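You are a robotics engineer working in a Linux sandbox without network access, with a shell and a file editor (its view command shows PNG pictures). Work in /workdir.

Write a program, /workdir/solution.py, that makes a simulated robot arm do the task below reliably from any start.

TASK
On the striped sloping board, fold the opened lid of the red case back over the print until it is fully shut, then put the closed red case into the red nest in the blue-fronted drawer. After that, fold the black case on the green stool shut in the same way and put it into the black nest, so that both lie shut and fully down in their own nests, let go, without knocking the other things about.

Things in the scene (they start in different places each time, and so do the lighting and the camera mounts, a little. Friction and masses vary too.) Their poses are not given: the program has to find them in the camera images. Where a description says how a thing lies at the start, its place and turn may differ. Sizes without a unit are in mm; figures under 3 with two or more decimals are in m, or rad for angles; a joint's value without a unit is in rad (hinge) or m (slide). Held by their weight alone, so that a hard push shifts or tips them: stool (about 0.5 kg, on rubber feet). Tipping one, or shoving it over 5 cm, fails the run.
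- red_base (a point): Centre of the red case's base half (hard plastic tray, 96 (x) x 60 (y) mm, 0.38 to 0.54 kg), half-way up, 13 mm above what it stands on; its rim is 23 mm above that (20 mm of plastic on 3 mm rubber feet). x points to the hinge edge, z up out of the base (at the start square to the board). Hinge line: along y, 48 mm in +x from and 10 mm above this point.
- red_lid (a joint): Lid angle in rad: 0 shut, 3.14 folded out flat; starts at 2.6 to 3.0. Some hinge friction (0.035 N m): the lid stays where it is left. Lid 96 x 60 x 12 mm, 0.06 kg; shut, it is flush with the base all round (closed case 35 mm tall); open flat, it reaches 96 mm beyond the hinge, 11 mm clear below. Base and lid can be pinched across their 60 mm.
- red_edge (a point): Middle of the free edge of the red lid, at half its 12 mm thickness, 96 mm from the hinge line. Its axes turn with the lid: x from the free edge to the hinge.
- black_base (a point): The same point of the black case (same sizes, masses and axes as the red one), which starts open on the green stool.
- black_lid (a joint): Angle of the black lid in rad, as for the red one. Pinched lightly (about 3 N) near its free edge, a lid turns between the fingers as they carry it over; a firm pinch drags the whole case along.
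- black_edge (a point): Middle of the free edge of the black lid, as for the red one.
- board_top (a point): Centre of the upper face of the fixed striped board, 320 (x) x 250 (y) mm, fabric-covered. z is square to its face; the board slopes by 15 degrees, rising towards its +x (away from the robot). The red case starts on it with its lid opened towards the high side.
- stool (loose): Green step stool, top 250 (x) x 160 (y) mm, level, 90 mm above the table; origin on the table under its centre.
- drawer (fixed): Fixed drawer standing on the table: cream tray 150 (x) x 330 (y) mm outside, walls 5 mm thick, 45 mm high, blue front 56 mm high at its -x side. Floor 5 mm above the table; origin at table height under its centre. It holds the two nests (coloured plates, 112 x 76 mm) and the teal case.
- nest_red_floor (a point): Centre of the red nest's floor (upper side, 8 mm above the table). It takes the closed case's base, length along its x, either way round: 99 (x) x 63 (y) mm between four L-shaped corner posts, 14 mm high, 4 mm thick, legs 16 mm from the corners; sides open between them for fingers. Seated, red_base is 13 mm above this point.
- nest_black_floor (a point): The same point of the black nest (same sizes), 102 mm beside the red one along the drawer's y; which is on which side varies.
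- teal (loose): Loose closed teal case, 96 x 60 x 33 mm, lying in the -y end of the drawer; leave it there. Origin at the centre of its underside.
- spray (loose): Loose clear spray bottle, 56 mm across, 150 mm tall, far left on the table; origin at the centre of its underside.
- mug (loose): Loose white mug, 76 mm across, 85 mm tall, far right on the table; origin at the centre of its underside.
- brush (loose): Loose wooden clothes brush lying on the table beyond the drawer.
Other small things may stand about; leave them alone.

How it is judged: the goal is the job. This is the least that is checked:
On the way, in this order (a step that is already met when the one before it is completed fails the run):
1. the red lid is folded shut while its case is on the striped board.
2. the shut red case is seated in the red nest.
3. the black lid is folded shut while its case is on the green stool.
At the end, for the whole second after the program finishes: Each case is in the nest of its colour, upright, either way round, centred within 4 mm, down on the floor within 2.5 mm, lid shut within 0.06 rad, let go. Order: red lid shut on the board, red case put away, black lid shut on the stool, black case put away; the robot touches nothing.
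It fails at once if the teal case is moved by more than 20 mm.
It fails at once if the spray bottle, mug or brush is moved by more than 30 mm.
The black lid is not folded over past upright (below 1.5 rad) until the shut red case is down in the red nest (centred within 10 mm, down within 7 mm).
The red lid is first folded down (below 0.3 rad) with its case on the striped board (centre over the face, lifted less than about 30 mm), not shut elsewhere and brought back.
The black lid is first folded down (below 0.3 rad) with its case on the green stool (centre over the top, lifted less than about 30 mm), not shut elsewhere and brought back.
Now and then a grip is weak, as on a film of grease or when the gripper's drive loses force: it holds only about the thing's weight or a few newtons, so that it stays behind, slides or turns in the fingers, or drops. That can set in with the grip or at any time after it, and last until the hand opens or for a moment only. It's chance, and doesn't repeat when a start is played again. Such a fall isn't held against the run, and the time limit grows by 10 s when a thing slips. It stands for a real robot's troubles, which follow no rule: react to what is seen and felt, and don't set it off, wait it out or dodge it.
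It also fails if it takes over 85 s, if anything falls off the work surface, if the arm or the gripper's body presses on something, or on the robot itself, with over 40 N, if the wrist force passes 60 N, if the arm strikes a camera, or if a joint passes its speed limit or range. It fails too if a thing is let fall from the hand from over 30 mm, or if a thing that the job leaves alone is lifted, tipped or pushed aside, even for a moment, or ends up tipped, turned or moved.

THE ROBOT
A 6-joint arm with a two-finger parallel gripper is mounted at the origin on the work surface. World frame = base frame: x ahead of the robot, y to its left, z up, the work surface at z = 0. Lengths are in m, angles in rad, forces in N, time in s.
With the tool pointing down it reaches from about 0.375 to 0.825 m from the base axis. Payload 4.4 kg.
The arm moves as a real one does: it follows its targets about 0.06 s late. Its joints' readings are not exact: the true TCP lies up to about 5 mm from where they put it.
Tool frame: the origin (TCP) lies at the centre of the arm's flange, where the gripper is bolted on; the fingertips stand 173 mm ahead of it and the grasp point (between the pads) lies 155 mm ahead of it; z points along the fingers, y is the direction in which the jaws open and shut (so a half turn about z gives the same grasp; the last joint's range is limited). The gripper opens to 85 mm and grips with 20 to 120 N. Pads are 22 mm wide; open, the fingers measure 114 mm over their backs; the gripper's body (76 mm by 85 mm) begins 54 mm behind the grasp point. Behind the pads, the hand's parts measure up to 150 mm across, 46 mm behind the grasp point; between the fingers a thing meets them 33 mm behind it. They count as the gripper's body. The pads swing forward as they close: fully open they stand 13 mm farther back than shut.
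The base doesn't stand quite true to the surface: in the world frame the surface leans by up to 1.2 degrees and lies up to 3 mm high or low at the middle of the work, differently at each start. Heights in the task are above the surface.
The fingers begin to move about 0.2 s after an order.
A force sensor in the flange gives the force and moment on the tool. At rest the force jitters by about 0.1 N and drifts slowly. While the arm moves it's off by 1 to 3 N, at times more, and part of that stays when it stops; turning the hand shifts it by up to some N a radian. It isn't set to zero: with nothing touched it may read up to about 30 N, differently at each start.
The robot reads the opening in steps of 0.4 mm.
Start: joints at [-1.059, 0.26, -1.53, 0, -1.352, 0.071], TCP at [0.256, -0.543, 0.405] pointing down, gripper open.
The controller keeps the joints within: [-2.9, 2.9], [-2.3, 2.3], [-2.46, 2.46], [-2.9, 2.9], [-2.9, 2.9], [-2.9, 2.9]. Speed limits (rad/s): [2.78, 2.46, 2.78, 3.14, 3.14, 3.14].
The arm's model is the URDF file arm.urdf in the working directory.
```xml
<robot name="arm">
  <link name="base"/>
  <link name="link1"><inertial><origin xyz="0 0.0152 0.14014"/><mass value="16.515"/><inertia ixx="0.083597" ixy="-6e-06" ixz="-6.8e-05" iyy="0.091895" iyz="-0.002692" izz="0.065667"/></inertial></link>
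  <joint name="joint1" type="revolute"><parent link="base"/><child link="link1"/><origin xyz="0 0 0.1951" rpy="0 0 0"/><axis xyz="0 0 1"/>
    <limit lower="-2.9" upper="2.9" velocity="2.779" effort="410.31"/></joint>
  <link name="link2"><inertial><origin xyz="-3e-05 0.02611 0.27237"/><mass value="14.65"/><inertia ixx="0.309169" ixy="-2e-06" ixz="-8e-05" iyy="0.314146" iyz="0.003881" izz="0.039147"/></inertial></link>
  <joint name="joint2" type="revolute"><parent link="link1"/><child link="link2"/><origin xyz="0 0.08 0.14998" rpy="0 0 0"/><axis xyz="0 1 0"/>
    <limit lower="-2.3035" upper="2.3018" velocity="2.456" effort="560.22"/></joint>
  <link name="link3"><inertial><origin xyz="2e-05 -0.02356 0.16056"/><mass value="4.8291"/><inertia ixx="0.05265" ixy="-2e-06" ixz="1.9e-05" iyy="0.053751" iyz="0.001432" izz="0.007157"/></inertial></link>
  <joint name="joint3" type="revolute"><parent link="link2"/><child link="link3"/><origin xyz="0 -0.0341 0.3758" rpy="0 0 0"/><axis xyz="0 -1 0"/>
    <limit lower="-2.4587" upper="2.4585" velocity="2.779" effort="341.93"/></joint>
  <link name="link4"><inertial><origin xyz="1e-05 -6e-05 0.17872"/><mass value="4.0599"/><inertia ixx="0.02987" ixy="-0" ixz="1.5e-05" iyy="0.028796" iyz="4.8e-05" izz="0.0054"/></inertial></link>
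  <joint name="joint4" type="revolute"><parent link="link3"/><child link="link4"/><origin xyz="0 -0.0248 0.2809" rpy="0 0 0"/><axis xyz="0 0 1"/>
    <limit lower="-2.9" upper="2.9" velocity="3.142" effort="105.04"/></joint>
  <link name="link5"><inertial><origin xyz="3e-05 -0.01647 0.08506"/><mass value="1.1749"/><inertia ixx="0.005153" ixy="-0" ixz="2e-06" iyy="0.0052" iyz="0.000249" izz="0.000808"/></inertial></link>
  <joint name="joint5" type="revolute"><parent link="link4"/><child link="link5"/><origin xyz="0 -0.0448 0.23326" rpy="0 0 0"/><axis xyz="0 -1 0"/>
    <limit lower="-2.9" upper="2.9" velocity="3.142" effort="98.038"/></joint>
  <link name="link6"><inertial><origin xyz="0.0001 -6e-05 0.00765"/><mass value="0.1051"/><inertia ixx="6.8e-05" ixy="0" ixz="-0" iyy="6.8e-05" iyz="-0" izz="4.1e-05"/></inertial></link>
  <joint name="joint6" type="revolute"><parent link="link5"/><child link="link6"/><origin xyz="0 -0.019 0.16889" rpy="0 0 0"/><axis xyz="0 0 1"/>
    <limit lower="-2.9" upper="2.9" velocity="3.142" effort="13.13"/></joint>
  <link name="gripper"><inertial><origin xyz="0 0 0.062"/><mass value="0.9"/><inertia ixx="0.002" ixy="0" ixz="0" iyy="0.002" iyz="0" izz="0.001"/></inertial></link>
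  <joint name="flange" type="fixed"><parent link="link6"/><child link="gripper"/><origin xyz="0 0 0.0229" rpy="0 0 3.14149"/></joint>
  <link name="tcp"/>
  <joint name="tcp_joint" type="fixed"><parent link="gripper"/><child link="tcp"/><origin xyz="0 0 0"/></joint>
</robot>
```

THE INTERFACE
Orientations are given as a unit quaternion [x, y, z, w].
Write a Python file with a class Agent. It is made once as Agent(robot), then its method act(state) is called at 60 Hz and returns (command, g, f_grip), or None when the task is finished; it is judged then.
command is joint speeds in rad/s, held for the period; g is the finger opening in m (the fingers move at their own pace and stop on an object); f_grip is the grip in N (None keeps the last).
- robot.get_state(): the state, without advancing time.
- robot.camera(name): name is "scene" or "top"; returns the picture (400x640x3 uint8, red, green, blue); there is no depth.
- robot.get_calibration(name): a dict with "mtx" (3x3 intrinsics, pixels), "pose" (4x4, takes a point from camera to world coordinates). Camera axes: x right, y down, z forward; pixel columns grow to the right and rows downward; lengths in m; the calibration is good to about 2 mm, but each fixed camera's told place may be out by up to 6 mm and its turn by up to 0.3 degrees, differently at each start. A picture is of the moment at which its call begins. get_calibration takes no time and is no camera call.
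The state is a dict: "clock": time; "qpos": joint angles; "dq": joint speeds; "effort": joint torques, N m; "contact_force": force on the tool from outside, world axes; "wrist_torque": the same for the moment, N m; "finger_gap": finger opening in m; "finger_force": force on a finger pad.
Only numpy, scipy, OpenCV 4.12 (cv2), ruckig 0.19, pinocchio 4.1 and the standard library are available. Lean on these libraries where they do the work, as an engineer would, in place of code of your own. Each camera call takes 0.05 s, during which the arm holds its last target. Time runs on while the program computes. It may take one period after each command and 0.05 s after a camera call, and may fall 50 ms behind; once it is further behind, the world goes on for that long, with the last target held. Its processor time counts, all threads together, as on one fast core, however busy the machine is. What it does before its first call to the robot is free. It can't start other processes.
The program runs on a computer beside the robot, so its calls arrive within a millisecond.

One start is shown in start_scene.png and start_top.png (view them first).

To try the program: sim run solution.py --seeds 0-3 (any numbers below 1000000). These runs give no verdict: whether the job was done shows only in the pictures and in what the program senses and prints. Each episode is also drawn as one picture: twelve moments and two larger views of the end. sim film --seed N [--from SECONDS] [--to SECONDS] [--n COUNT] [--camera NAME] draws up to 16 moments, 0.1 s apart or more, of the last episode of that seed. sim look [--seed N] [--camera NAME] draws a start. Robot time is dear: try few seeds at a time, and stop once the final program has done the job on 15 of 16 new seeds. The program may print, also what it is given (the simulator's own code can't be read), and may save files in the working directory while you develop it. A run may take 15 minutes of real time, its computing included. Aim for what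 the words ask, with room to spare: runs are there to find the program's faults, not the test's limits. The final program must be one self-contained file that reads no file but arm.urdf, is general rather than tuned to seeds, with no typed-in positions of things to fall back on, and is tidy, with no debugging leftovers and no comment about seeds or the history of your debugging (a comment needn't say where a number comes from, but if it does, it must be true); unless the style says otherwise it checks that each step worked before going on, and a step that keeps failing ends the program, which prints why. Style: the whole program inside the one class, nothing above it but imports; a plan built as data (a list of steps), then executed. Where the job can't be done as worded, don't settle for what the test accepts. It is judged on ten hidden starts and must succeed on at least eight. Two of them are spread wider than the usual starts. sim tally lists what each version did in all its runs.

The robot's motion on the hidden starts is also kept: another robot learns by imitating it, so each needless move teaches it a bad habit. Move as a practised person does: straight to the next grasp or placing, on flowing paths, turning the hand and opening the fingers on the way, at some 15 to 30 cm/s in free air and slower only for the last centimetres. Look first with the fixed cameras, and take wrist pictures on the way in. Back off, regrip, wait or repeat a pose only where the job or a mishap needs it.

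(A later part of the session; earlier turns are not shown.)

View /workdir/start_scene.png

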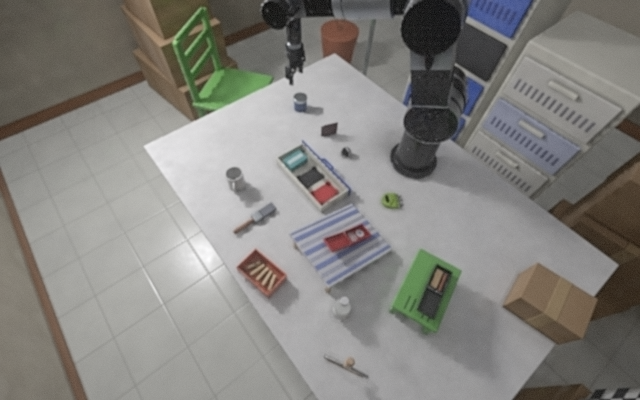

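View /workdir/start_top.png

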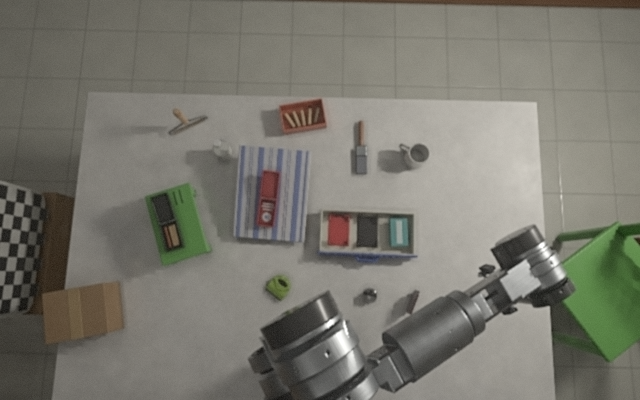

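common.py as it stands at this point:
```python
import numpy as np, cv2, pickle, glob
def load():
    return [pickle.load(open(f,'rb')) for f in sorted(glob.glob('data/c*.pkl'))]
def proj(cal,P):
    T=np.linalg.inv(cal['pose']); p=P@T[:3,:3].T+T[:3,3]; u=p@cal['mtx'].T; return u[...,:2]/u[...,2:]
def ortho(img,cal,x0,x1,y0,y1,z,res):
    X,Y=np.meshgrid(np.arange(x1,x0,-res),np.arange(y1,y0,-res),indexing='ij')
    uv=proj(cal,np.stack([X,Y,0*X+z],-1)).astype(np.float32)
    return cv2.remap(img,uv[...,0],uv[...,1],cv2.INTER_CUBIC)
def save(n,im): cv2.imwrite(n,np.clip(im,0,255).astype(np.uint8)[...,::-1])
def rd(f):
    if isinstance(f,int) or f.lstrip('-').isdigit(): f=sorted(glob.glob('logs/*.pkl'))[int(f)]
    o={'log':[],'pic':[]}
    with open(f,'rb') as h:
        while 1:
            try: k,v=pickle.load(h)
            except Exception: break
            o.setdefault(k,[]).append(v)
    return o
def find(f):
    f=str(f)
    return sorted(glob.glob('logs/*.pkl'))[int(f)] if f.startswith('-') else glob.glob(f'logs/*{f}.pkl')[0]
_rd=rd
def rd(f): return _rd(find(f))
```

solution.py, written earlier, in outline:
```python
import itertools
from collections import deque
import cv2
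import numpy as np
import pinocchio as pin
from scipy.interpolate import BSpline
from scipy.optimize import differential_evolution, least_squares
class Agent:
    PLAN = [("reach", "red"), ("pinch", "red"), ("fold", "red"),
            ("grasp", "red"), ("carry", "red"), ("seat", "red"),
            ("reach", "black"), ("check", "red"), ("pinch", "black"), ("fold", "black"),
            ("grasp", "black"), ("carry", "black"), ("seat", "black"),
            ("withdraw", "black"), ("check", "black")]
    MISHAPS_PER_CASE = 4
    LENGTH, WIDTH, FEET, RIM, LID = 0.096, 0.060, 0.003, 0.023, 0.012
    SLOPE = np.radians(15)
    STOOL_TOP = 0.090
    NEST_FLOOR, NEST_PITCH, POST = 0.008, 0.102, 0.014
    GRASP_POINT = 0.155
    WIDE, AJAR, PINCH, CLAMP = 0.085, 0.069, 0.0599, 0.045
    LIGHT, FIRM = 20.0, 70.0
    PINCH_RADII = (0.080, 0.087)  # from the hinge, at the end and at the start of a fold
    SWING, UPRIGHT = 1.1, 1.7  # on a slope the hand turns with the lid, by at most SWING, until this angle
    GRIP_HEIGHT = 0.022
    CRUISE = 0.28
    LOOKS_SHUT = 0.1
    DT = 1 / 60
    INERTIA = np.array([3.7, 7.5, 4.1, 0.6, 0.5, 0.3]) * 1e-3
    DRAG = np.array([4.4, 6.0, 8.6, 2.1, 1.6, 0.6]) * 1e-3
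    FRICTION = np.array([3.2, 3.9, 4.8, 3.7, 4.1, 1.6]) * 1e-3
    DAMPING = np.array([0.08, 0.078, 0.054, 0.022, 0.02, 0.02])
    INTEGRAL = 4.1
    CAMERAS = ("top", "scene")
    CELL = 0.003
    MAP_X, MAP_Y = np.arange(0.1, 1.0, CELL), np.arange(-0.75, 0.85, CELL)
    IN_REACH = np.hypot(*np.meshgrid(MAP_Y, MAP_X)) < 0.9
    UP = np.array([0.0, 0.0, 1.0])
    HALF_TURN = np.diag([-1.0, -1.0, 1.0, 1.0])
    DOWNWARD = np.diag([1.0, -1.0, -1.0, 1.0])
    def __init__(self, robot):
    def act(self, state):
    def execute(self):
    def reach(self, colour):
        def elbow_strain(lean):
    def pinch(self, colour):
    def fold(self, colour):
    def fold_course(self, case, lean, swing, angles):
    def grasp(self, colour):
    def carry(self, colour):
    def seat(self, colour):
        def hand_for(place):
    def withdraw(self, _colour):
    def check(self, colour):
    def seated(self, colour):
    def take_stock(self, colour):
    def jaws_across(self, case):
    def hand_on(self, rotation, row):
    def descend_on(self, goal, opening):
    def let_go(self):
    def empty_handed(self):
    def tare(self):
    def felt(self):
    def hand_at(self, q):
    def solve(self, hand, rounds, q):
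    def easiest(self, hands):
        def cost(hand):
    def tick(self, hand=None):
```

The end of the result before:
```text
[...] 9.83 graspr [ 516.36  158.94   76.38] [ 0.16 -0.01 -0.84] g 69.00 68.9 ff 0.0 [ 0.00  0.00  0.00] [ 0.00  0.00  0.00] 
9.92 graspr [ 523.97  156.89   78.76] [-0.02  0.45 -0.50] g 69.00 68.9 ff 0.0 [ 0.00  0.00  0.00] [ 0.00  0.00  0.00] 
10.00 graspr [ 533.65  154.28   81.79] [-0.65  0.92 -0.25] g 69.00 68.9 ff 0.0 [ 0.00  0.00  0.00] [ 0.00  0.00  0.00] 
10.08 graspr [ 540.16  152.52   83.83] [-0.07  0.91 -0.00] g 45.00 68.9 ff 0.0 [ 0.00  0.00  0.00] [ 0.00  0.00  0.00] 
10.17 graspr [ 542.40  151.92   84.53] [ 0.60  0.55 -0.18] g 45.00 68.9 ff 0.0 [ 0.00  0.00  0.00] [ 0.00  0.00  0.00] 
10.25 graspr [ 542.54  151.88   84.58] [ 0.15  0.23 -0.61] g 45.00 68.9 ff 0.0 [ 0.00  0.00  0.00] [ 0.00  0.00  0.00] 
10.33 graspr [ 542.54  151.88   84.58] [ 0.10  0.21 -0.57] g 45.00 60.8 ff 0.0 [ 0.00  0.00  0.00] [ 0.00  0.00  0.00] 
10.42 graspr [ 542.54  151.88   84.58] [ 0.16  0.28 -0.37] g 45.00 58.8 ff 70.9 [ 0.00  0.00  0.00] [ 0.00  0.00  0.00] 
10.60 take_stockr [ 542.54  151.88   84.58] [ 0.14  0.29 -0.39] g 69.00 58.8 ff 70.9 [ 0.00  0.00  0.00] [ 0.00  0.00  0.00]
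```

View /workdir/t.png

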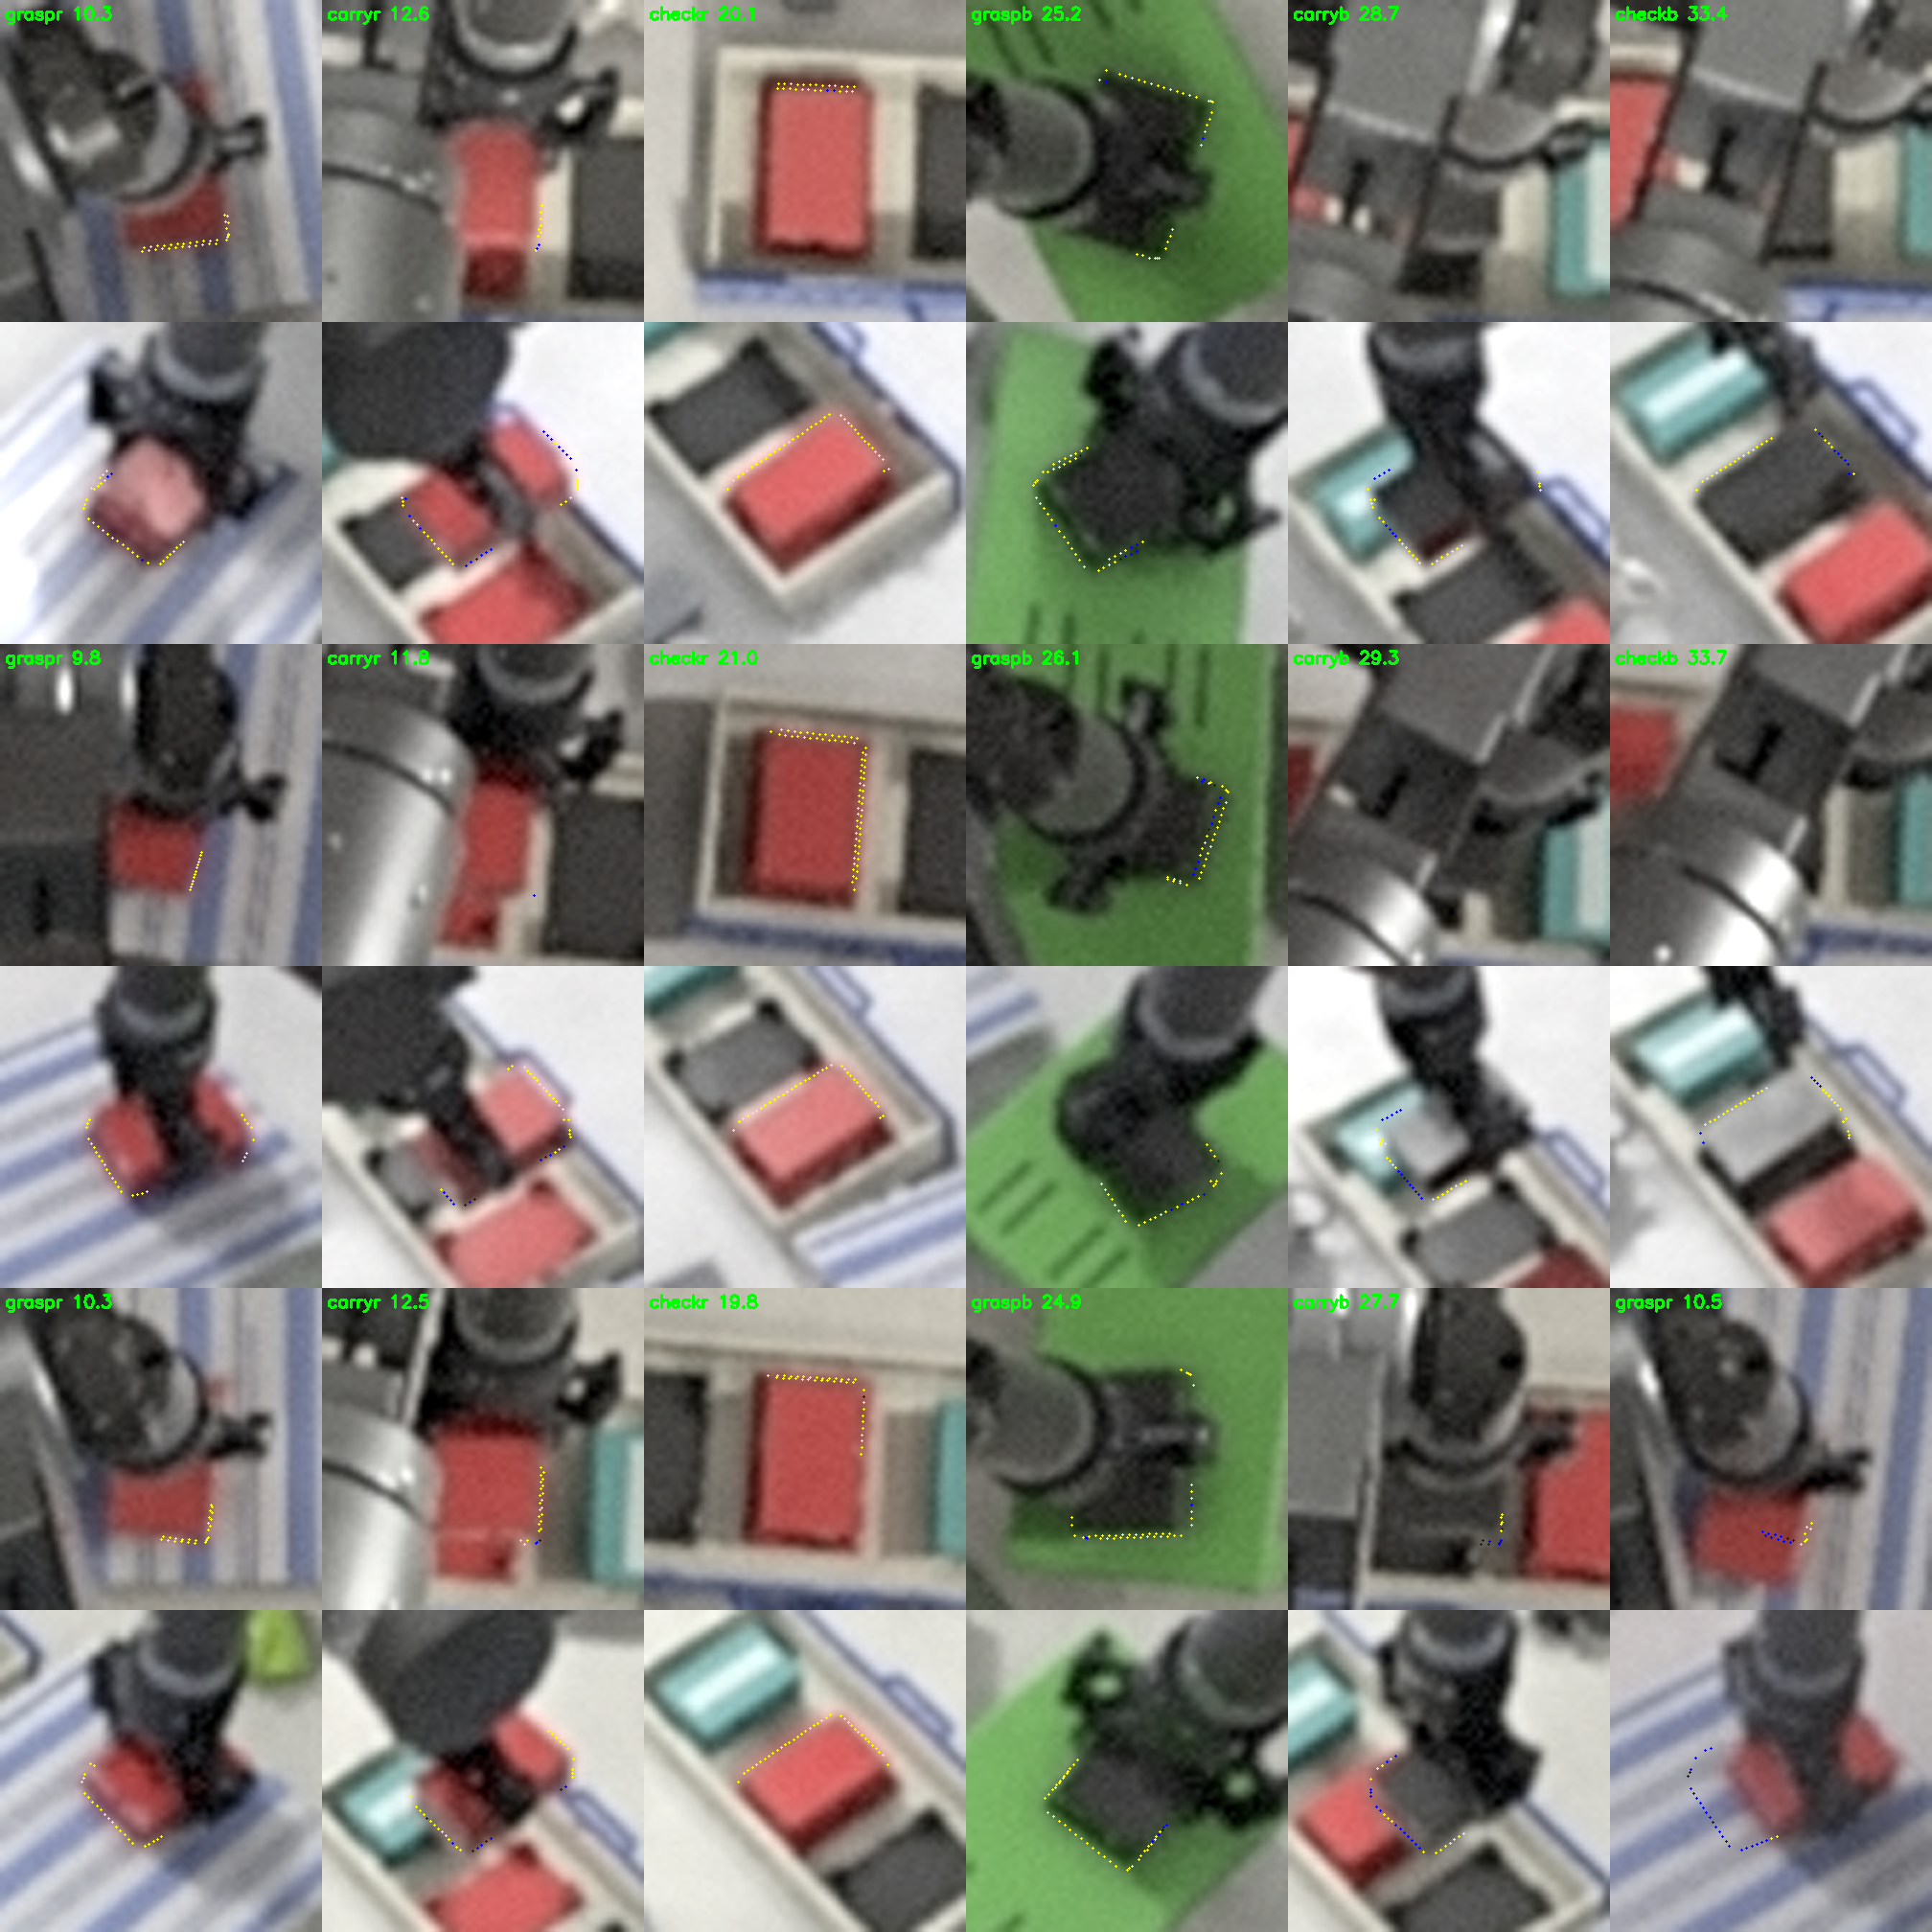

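```bash
cd /workdir; cat > sl.py <<'E'
from common import *
import sys
np.set_printoptions(precision=1,suppress=True,linewidth=200,floatmode='fixed',sign=' ')
L=rd(sys.argv[1])['log']
S=[r for r in L if r[1]==sys.argv[2] and np.linalg.norm(r[11][0])>0]
k=max(0,next(i for i,r in enumerate(S) if np.linalg.norm(r[11][0])>1.2)-3)
for r in S[k::3]: print(f'{r[0]:.2f}',r[12]*1e3,(r[3]-r[2])[:3,3]*1e3,r[11][0],r[11][1].round(2).tolist())
E
python3 sl.py 963946 seatr; echo; python3 sl.py 377776 seatr; echo; python3 sl.py 963946 seatb
cat > t6.py <<'E'
from common import *
from solution import Agent
np.set_printoptions(precision=2,suppress=True,linewidth=200)
a=Agent.__new__(Agent)
for f in ('753170','963946','377776'):
  with open(find(f),'rb') as h:
    while 1:
        try: k,v=pickle.load(h)
        except Exception: break
        if k=='pic': im=v[2]
        if k=='fit' and 'carry' in v[0]:
            a.cameras=v[5]; th=v[3][0]; n='scene'
            e=a.find_edges(th,n,im[n].astype(np.float32),2.5)
            res=e['line']-(a.project(n,e['world'])*e['normal']).sum(1)
            print(f,v[0])
            key=np.c_[e['normal'].round(2),e['box']]
            for u in np.unique(key,axis=0):
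                m=(key==u).all(1); P=a.apply(np.linalg.inv(th['pose']),e['world'][m]).mean(0)*1e3
                i=np.where(m)[0][m.sum()//2]
                st=a.sample(im[n].astype(np.float32),(a.project(n,e['world'][i])+np.arange(-4,4)[:,None]*e['normal'][i])[None])[0]
                print('   ',P.round(0),m.sum(),np.median(res[m]).round(2),' r',st[:,0].astype(int),'g',st[:,1].astype(int))
E
python3 t6.py
```

```text
13.33 [  2.7   4.6  16.6] [ 1.0  0.8  1.4] [-0.1  0.1  0.1] [0.01, -0.0, -0.0]
13.38 [  2.6   4.2  16.1] [ 0.9  0.7  1.3] [ 0.4  0.3  1.6] [0.18, 0.04, -0.08]
13.43 [  2.3   3.8  16.2] [ 1.0  0.7  0.7] [ 1.7  1.6  6.2] [0.66, 0.15, -0.27]
13.48 [  1.9   3.4  16.4] [ 1.1  0.7  0.3] [ 2.2  2.0  7.6] [0.72, 0.15, -0.3]
13.53 [  1.5   3.0  16.7] [ 1.1  0.7 -0.1] [ 3.2  2.9  8.6] [0.89, 0.11, -0.37]
13.58 [  1.2   2.7  16.9] [ 0.9  0.4 -0.2] [ 1.5  2.2  6.1] [0.72, 0.22, -0.27]
13.63 [  0.8   2.3  16.8] [ 0.8  0.1  0.2] [ 1.0  0.8  2.5] [0.29, 0.09, -0.1]
13.68 [  0.5   1.9  16.6] [ 0.6 -0.2  0.9] [ 0.2  0.0 -0.1] [0.0, -0.01, -0.0]
13.73 [  0.1   1.5  16.5] [ 0.7 -0.4  1.6] [-0.5  0.1 -0.0] [0.02, 0.06, 0.01]
13.78 [-0.3  1.1 16.3] [ 1.2 -0.6  2.1] [ 0.3 -0.0 -0.5] [0.0, -0.01, 0.0]
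13.83 [-0.6  0.7 15.8] [ 1.3 -0.6  2.8] [ 0.1 -0.1  0.1] [0.01, 0.0, 0.01]
13.88 [-1.0  0.4 15.2] [ 1.5 -0.5  3.2] [ 0.1  0.1 -0.1] [0.0, 0.02, -0.0]
13.93 [-1.2 -0.0 14.6] [ 1.5 -0.4  3.4] [ 0.3  0.1 -0.2] [0.01, 0.0, 0.0]
13.98 [-1.4 -0.4 14.0] [ 1.6 -0.4  3.6] [-0.0  0.2  0.1] [0.02, 0.01, 0.01]
14.03 [-1.5 -0.8 13.4] [ 1.6 -0.2  3.3] [-0.1 -0.3 -0.1] [-0.0, 0.0, -0.01]
14.08 [-1.7 -1.2 12.8] [ 1.4 -0.1  2.8] [ 0.2  0.0  0.1] [-0.01, -0.01, -0.0]
14.13 [-1.9 -1.6 12.3] [ 1.1  0.2  2.1] [ 0.7  0.3  1.1] [0.08, -0.01, -0.04]
14.18 [-2.2 -1.9 12.4] [ 1.1  0.3  1.0] [  5.5   0.9  10.4] [0.7, -0.05, -0.33]
14.23 [-2.6 -2.3 12.6] [ 1.4  0.4  0.5] [  7.2   4.5  13.5] [1.49, -0.15, -0.73]
14.28 [-2.9 -2.7 12.9] [ 1.6  0.6  0.2] [ 10.4   4.9  14.3] [1.6, -0.71, -0.9]
14.33 [-3.1 -3.1 12.8] [ 1.7  0.8  0.3] [ 12.4   7.4  13.1] [1.91, -1.19, -1.08]
14.38 [-2.9 -3.5 12.6] [ 1.4  1.0  0.7] [ 13.0   8.3  11.5] [2.09, -1.47, -1.17]
14.43 [-2.8 -3.5 12.4] [ 1.2  0.9  0.8] [ 14.1   9.1  11.4] [2.24, -1.66, -1.24]
14.48 [-2.6 -3.3 12.2] [ 1.0  0.7  1.0] [ 14.0   8.6  11.4] [2.11, -1.7, -1.18]
14.53 [-2.4 -3.1 11.8] [ 0.8  0.6  1.5] [ 14.1   8.5  11.2] [2.09, -1.7, -1.18]
14.58 [-2.2 -2.9 11.2] [ 0.6  0.3  2.0] [ 12.6   9.2  11.5] [2.22, -1.39, -1.19]
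14.63 [-2.0 -2.8 10.8] [ 0.6  0.1  2.1] [  8.0   8.4  13.0] [2.14, -0.4, -1.0]
14.68 [-1.9 -2.6 11.0] [ 0.6 -0.2  1.5] [  5.7   4.4  13.5] [1.42, 0.15, -0.57]
14.73 [-1.7 -2.4 11.3] [ 0.5 -0.4  1.1] [  2.9   4.4  13.0] [1.47, 0.63, -0.49]
14.78 [-1.7 -2.2 11.5] [ 0.5 -0.6  1.0] [  0.4   4.8  11.6] [1.48, 0.96, -0.43]
14.83 [-1.7 -2.0 11.7] [ 0.5 -0.8  0.7] [  1.1   4.4  11.8] [1.42, 0.84, -0.43]
14.88 [-1.7 -1.9 12.0] [ 0.5 -0.9  0.5] [  0.8   3.6  11.6] [1.27, 0.88, -0.37]
14.93 [-1.7 -1.7 12.2] [ 0.6 -0.9  0.2] [-0.3  0.9 11.4] [0.75, 1.08, -0.05]
14.98 [-1.6 -1.7 12.5] [ 0.4 -0.7  0.1] [ 2.3 -2.4 11.9] [0.12, 0.58, 0.16]
15.03 [-1.4 -1.7 12.7] [ 0.2 -0.6 -0.2] [ 3.0 -2.6 12.0] [0.08, 0.46, 0.13]
15.08 [-1.2 -1.7 12.9] [-0.0 -0.5 -0.4] [ 4.0 -3.0 12.1] [-0.02, 0.24, 0.14]
15.13 [-1.0 -1.7 13.2] [-0.2 -0.5 -0.5] [ 2.9 -3.1 10.5] [-0.08, 0.31, 0.17]
15.18 [-1.0 -1.7 13.4] [-0.2 -0.5 -0.4] [ 0.1 -2.0  6.5] [-0.08, 0.49, 0.21]
15.23 [-1.3 -2.1 13.4] [ 0.1  0.0  0.1] [ 0.8 -3.0  3.6] [-0.4, 0.14, 0.25]
15.28 [-1.7 -2.5 13.2] [ 0.5  0.4  0.4] [ 2.0 -1.9  4.2] [-0.14, -0.03, 0.09]
15.33 [-2.0 -2.9 13.0] [ 0.9  0.7  0.5] [ 1.9 -1.8  4.2] [-0.13, -0.02, 0.09]
15.38 [-2.4 -3.3 12.8] [ 1.3  1.1  0.8] [ 1.4 -1.3  3.5] [-0.1, 0.04, 0.09]
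15.43 [-2.8 -3.6 12.6] [ 1.8  1.4  1.2] [-0.2  0.0  1.9] [0.11, 0.19, 0.01]
15.48 [-3.1 -4.0 12.2] [ 2.3  1.7  1.9] [-0.0  0.2  1.2] [0.07, 0.06, -0.02]
15.53 [-3.3 -4.4 11.8] [ 2.5  1.7  2.2] [-0.2  0.6  1.9] [0.18, 0.12, -0.05]
15.58 [-3.5 -4.8 11.7] [ 2.5  1.6  1.8] [ 3.0  2.4  5.6] [0.65, -0.14, -0.34]
15.63 [-3.6 -5.2 11.3] [ 2.2  1.4  1.7] [ 4.6 -1.0  0.6] [-0.17, -0.91, -0.13]
15.68 [-3.4 -5.2 10.7] [ 2.0  0.9  2.0] [ 7.4  2.8  0.6] [0.55, -1.34, -0.59]
15.73 [-3.2 -5.1 10.1] [ 1.8  0.6  2.2] [ 8.1  0.2  2.5] [0.18, -1.34, -0.41]
15.78 [-3.0 -5.1  9.5] [ 1.7  0.5  2.5] [ 8.1  0.2  4.2] [0.16, -1.21, -0.35]
15.83 [-2.8 -5.1  8.9] [ 1.5  0.5  2.6] [ 8.5 -0.5  4.6] [0.06, -1.22, -0.32]
15.88 [-2.7 -5.1  8.3] [ 1.4  0.5  2.7] [ 8.4 -0.4  4.7] [0.05, -1.21, -0.33]
15.93 [-2.5 -5.1  7.7] [ 1.2  0.4  2.8] [ 6.3 -0.1  3.8] [0.06, -0.93, -0.26]
15.98 [-2.3 -5.1  7.1] [ 1.2  0.4  2.9] [ 1.5 -2.1  1.8] [-0.29, -0.22, -0.01]
16.03 [-2.3 -5.1  6.5] [ 1.5  0.0  2.7] [-0.3 -0.5  0.6] [-0.0, 0.02, -0.01]
16.08 [-2.3 -5.1  5.9] [ 1.3 -0.0  2.5] [-0.2 -0.0  0.3] [-0.01, -0.02, 0.0]
16.13 [-2.3 -5.1  5.4] [ 1.2  0.2  2.1] [ 1.3 -0.5  1.1] [-0.03, -0.25, -0.05]
16.18 [-2.3 -5.1  4.8] [ 1.2  0.2  1.6] [ 1.0 -1.8  1.4] [-0.23, -0.17, -0.03]
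16.23 [-2.1 -5.1  4.2] [ 0.9  0.2  1.3] [ 3.1 -1.7  2.2] [-0.11, -0.43, -0.08]
16.28 [-1.9 -5.1  3.6] [ 0.7  0.2  1.0] [ 3.4 -1.2  1.7] [-0.05, -0.48, -0.09]
16.33 [-1.8 -5.1  3.0] [ 0.5  0.1  0.9] [ 3.0 -0.4  1.8] [0.03, -0.47, -0.11]
16.38 [-1.6 -5.1  2.5] [ 0.4  0.2  0.8] [ 1.9  0.3  3.5] [0.16, -0.14, -0.11]
16.43 [-1.6 -5.1  2.5] [ 0.6  0.2  0.5] [-9.0  8.1 28.9] [1.38, 2.93, -0.4]
16.48 [-1.6 -5.1  2.5] [ 0.6  0.2  0.5] [-12.8   9.8  29.3] [1.77, 3.57, -0.44]
16.53 [-1.6 -5.1  2.5] [ 0.6  0.2  0.5] [-12.7   9.9  29.4] [1.78, 3.57, -0.42]
16.58 [-1.6 -5.1  2.5] [ 0.6  0.2  0.5] [-12.6   9.9  29.4] [1.78, 3.58, -0.4]
16.63 [-1.6 -5.1  2.5] [ 0.7  0.2  0.4] [ 0.7 -0.0  3.9] [0.09, 0.11, 0.0]
16.68 [-1.6 -5.1  2.5] [ 0.7  0.2  0.4] [-0.2 -0.2  4.2] [0.11, 0.21, -0.0]

14.76 [-0.1 -0.3  8.4] [ 0.8  0.2  1.3] [-0.1  0.6 -0.3] [-0.01, -0.01, 0.0]
14.81 [-0.3 -0.7  7.8] [ 0.8  0.2  1.3] [ 0.5  0.8  1.1] [0.08, -0.07, 0.01]
14.86 [-0.6 -1.0  7.4] [ 0.7  0.1  1.3] [ 0.7  0.8  1.4] [0.13, -0.1, 0.01]
14.91 [-0.8 -1.3  6.8] [ 0.5 -0.5  1.4] [-0.2  0.2  0.0] [-0.0, 0.03, 0.01]
14.96 [-1.1 -1.6  6.2] [ 0.2 -0.6  1.2] [ 1.1  1.5  1.0] [0.24, -0.11, -0.12]
15.01 [-1.4 -1.9  6.3] [ 0.5 -0.1  0.3] [  2.1   0.7  13.9] [0.6, -0.1, -0.23]
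15.06 [-1.8 -2.3  6.5] [ 0.9  0.4 -0.1] [  3.2   0.8  10.5] [0.54, -0.51, -0.24]
15.11 [-2.1 -2.3  6.4] [ 1.2  0.0  0.3] [ 1.9  8.7 -0.1] [1.85, -0.66, -0.75]
15.16 [-2.5 -2.1  6.2] [ 1.5 -0.3  0.6] [ 4.6  8.4  3.7] [1.88, -0.98, -0.87]
15.21 [-2.8 -1.9  6.3] [ 1.8 -0.3  0.1] [  6.7   3.2  14.1] [1.03, -0.82, -0.56]
15.26 [-3.2 -1.9  6.5] [ 2.1 -0.2 -0.2] [  8.0   1.1  10.4] [0.55, -1.27, -0.38]
15.31 [-3.0 -1.8  6.4] [ 1.8 -0.5  0.3] [ 9.7  6.3  0.7] [1.36, -2.0, -0.75]
15.36 [-2.8 -1.6  6.2] [ 1.6 -0.7  0.6] [ 7.8  4.7  2.9] [1.11, -1.63, -0.71]
15.41 [-2.7 -1.5  6.0] [ 1.4 -0.6  0.7] [ 6.9 -2.2  7.0] [-0.13, -1.25, -0.22]
15.46 [-2.7 -1.5  6.0] [ 1.4 -0.6  0.6] [  7.8   0.3  11.4] [0.55, -1.23, -0.35]
15.51 [-2.7 -1.5  6.0] [ 1.4 -0.6  0.5] [ 7.7 -0.1  9.7] [0.43, -1.23, -0.35]
15.56 [-2.7 -1.5  6.0] [ 1.4 -0.6  0.6] [ 7.5 -0.2  9.6] [0.44, -1.19, -0.33]
15.61 [-2.7 -1.5  6.0] [ 1.4 -0.6  0.6] [ 7.0 -0.2  9.4] [0.4, -1.15, -0.31]
15.66 [-2.7 -1.5  6.0] [ 1.1 -0.5  0.5] [ 2.3  0.6  3.6] [0.1, -0.02, -0.04]
15.71 [-2.7 -1.5  6.0] [ 0.5 -0.3  0.6] [ 0.5  0.1  4.0] [0.05, 0.25, 0.0]

31.08 [  1.6   2.4  13.0] [ 0.3  0.4  1.1] [ 0.3  0.2 -0.1] [-0.01, 0.0, 0.0]
31.13 [  1.4   2.0  12.5] [ 0.3  0.4  1.0] [ 0.7  0.5  1.9] [0.19, -0.04, -0.04]
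31.18 [  1.2   1.6  12.2] [ 0.3  0.5  0.7] [ 0.6 -0.1  1.3] [0.06, -0.07, -0.02]
31.23 [  1.1   1.1  11.6] [ 0.2  0.5  0.9] [ 0.3 -0.3 -0.0] [-0.08, -0.02, 0.0]
31.28 [  0.9   0.7  11.0] [ 0.2  0.5  1.0] [ 0.3  0.3 -0.2] [-0.0, 0.02, 0.02]
31.33 [  0.7   0.3  10.4] [ 0.3  0.4  1.2] [ 0.4 -0.2 -0.0] [-0.0, 0.02, -0.0]
31.38 [ 0.5 -0.2  9.8] [ 0.7  0.2  1.4] [ 0.4  0.2  0.2] [-0.01, -0.01, 0.01]
31.43 [ 0.3 -0.6  9.3] [ 0.9 -0.0  1.5] [ 0.2  0.7  1.8] [0.16, 0.04, -0.02]
31.48 [ 0.1 -1.0  9.0] [ 1.0 -0.0  1.4] [ 0.5  0.1  1.4] [0.04, 0.01, -0.01]
31.53 [-0.1 -1.5  8.4] [ 1.1  0.1  1.6] [ 0.5 -0.7 -0.1] [-0.16, -0.05, 0.01]
31.58 [-0.2 -1.9  7.8] [ 1.0  0.1  1.6] [ 0.0  0.1 -0.0] [-0.0, -0.0, 0.01]
31.63 [-0.4 -2.3  7.2] [ 1.1  0.2  1.6] [-0.4 -0.3 -0.1] [-0.07, 0.07, 0.01]
31.68 [-0.6 -2.8  6.6] [ 1.2  0.0  1.7] [ 0.5  0.6 -0.0] [0.08, -0.03, 0.0]
31.73 [-0.8 -3.2  6.0] [ 1.1 -1.1  2.1] [ 0.1 -0.4  0.2] [-0.05, 0.0, -0.01]
31.78 [-1.0 -3.6  5.4] [ 1.1 -1.1  2.1] [ 0.8  0.3  0.6] [0.09, -0.11, -0.04]
31.83 [-1.1 -4.1  4.8] [ 1.1 -0.6  1.9] [ 3.3 -0.5  1.2] [-0.02, -0.51, -0.08]
31.88 [-0.9 -4.5  4.2] [ 1.0 -0.1  1.7] [ 3.9  0.2  1.5] [0.07, -0.68, -0.12]
31.93 [-0.7 -4.8  3.6] [ 0.8  0.1  1.7] [ 4.0  0.1  1.9] [0.11, -0.7, -0.14]
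31.98 [-0.5 -4.8  3.0] [ 0.6 -0.1  1.5] [ 3.8  1.0  2.0] [0.25, -0.69, -0.17]
32.03 [-0.3 -4.8  2.4] [ 0.5  0.0  1.5] [ 2.1  1.3  1.6] [0.24, -0.43, -0.12]
32.08 [-0.2 -4.8  1.8] [ 0.3  0.1  1.4] [ 3.5  1.1  1.9] [0.29, -0.57, -0.15]
32.13 [ 0.0 -4.8  1.2] [ 0.1  0.1  1.2] [ 3.8 -0.0  1.7] [0.12, -0.68, -0.12]
32.18 [ 0.2 -4.8  0.6] [-0.1  0.1  0.9] [ 5.4  0.0  2.4] [0.05, -0.92, -0.15]
32.23 [ 0.4 -4.8  0.0] [-0.2  0.1  0.9] [ 4.9  0.1  2.4] [0.13, -0.82, -0.15]
32.28 [ 0.6 -4.8 -0.6] [-0.4  0.1  0.9] [ 3.4  0.9  1.9] [0.24, -0.54, -0.14]
32.33 [ 0.7 -4.8 -1.2] [-0.4  0.1  1.0] [ 1.4  2.4  2.4] [0.44, -0.15, -0.14]
32.38 [ 0.7 -4.8 -1.2] [-0.3  0.0  0.7] [-2.5  8.2 22.3] [1.43, 0.82, -0.11]
32.43 [ 0.7 -4.8 -1.2] [-0.3 -0.0  0.7] [-11.4  13.0  28.4] [2.41, 2.37, -0.11]
32.48 [ 0.7 -4.8 -1.2] [-0.2 -0.0  0.7] [-11.9  13.0  27.9] [2.45, 2.44, -0.1]
32.53 [ 0.7 -4.8 -1.2] [-0.3 -0.0  0.7] [-11.8  13.1  27.8] [2.45, 2.44, -0.11]
32.58 [ 0.7 -4.8 -1.2] [-0.1 -0.1  0.6] [ 0.0  0.1  3.9] [0.09, -0.05, 0.02]
32.63 [ 0.7 -4.8 -1.2] [ 0.1 -0.3  0.6] [-0.0 -0.3  4.4] [0.05, -0.04, -0.0]
753170 carryr
    [ 48. -30.  13.] 3 -0.77  r [140 131 122 110  98  85  81  89] g [64 64 67 69 71 69 73 86]
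    [48. -0.  3.] 13 -0.49  r [152 151 141 131 121 105  87  77] g [69 76 77 80 86 84 75 71]
    [ 48. -24.  23.] 1 0.93  r [145 137 129 117 107  95  79  68] g [91 83 79 73 71 70 64 60]
    [ 9. 30.  3.] 9 -1.77  r [137 122 104 101 130 172 191 178] g [ 71  66  60  66 103 148 160 137]
    [-48.  10.  35.] 8 -1.3  r [174 165 158 171 197 212 211 207] g [ 90  92 102 134 175 203 208 206]
    [-48.  30.  13.] 3 -0.46  r [130 120 133 176 204 208 207 201] g [ 72  69  94 150 190 202 206 201]
    [-48.  30.  29.] 1 -1.22  r [158 154 171 196 209 210 206 206] g [ 88  97 129 170 195 203 204 205]
753170 carryb
    [ 48. -30.  13.] 3 -0.06  r [ 44  34  37  76 132 169 183 184] g [ 46  38  43  86 146 186 203 207]
    [ 48. -30.  29.] 1 0.13  r [ 50  72  82 105 144 168 170 163] g [ 61  85  97 122 164 191 194 190]
    [48.  0.  3.] 13 0.14  r [ 55  59  66  83 102 118 126 133] g [ 54  58  66  85 107 124 133 140]
    [ 48. -24.  23.] 1 0.42  r [ 36  39  28  47 103 150 165 165] g [ 45  47  36  55 114 165 183 188]
    [ 36. -30.  35.] 4 -1.03  r [ 36  37  58 116 139 129 118 108] g [ 39  44  69 135 166 165 157 145]
    [30. 30.  3.] 7 -0.08  r [ 47  35  36  78 141 177 157 100] g [ 34  18  20  65 130 170 152  98]
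    [-48.  30.  13.] 3 -0.19  r [ 45  38  37  54  83 104 116 124] g [ 42  37  38  57  88 111 123 130]
    [-48.  30.  29.] 1 -0.76  r [ 53  50  65 122 175 195 196 193] g [ 52  50  66 124 178 199 200 196]
963946 carryr
    [48. 16.  3.] 5 -0.9  r [ 74  88 118 133 129 118 110 104] g [ 44  60  94 114 116 109 105 101]
    [-40. -30.  35.] 2 -0.4  r [181 173 173 169 149 122 102 105] g [114 112 120 128 123 108  96 105]
    [-9. 30.  3.] 9 -1.66  r [148 111  84  79 108 153 188 189] g [ 89  59  42  44  79 129 166 168]
    [-48.   0.  35.] 13 -0.15  r [182 179 173 179 188 170 145 170] g [108 110 112 132 155 151 136 168]
    [-48.  24.  23.] 1 0.2  r [113 115 115 121 139 170 193 196] g [ 62  65  69  79 106 149 180 189]
    [-48.  30.  13.] 3 -0.19  r [102  82  74  75  95 126 162 184] g [ 53  39  39  49  79 118 159 184]
    [-48.  30.  29.] 1 -0.72  r [172 157 139 135 155 186 200 196] g [106  98  91  99 133 174 194 194]
963946 carryb
    [ 48. -30.  13.] 3 -0.42  r [146 136 129 152 186 201 197 181] g [149 140 135 162 199 217 215 201]
    [ 48. -30.  29.] 1 -0.03  r [141 143 141 145 160 167 162 156] g [151 155 157 164 180 189 187 182]
    [48.  0.  3.] 13 0.27  r [156 134  94  66  50  47  42  45] g [157 136  98  73  62  61  57  59]
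    [ 48. -22.  23.] 2 0.35  r [141 142 136 136 157 181 185 172] g [145 146 141 142 167 195 203 193]
    [ 34. -30.  35.] 5 1.99  r [145 142 141 145 147 140 116  87] g [147 147 150 159 168 164 140 107]
    [28. 30.  3.] 8 0.0  r [ 89  30  13  51 130 182 198 176] g [ 87  28  10  48 127 181 197 175]
377776 carryr
    [ 48. -30.  13.] 3 -0.67  r [132 126 133 159 188 192 180 164] g [ 79  84 106 146 189 203 199 188]
    [48.  0.  3.] 13 -0.48  r [104 115 115 118 104  74  42  28] g [55 75 84 97 94 73 48 39]
    [13. 30.  3.] 7 -1.4  r [ 88  78  78  87 106 144 173 179] g [ 42  36  41  56  80 120 143 140]
    [-48.  14.  35.] 6 -0.4  r [168 161 154 170 194 206 200 190] g [ 85  82  86 117 158 186 189 186]
    [-48.  30.  13.] 3 -0.64  r [133 115  99 119 162 188 187 183] g [ 72  64  61  93 146 180 185 182]
    [-48.  30.  29.] 1 -0.68  r [159 145 133 142 171 191 193 188] g [ 83  81  82 108 151 180 188 186]
377776 carryb
    [ 48. -30.  13.] 3 -1.97  r [ 78  88 109 133 149 163 171 178] g [72 76 85 93 93 91 88 90]
    [ 48. -30.  29.] 1 -0.18  r [ 76  79  90 112 138 159 162 164] g [ 68  64  64  75  89 100  98 100]
    [48. -0.  3.] 13 -0.5  r [ 67  83  89  94 110 111 105 109] g [65 79 80 76 80 71 55 52]
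    [ 34. -30.  35.] 5 0.77  r [ 70  73  75  91 117 149 168 169] g [ 67  66  61  69  90 122 145 153]
    [30. 30.  3.] 7 0.06  r [ 63  51  58  74 101 117 117 107] g [ 63  50  57  73 100 115 116 107]
```

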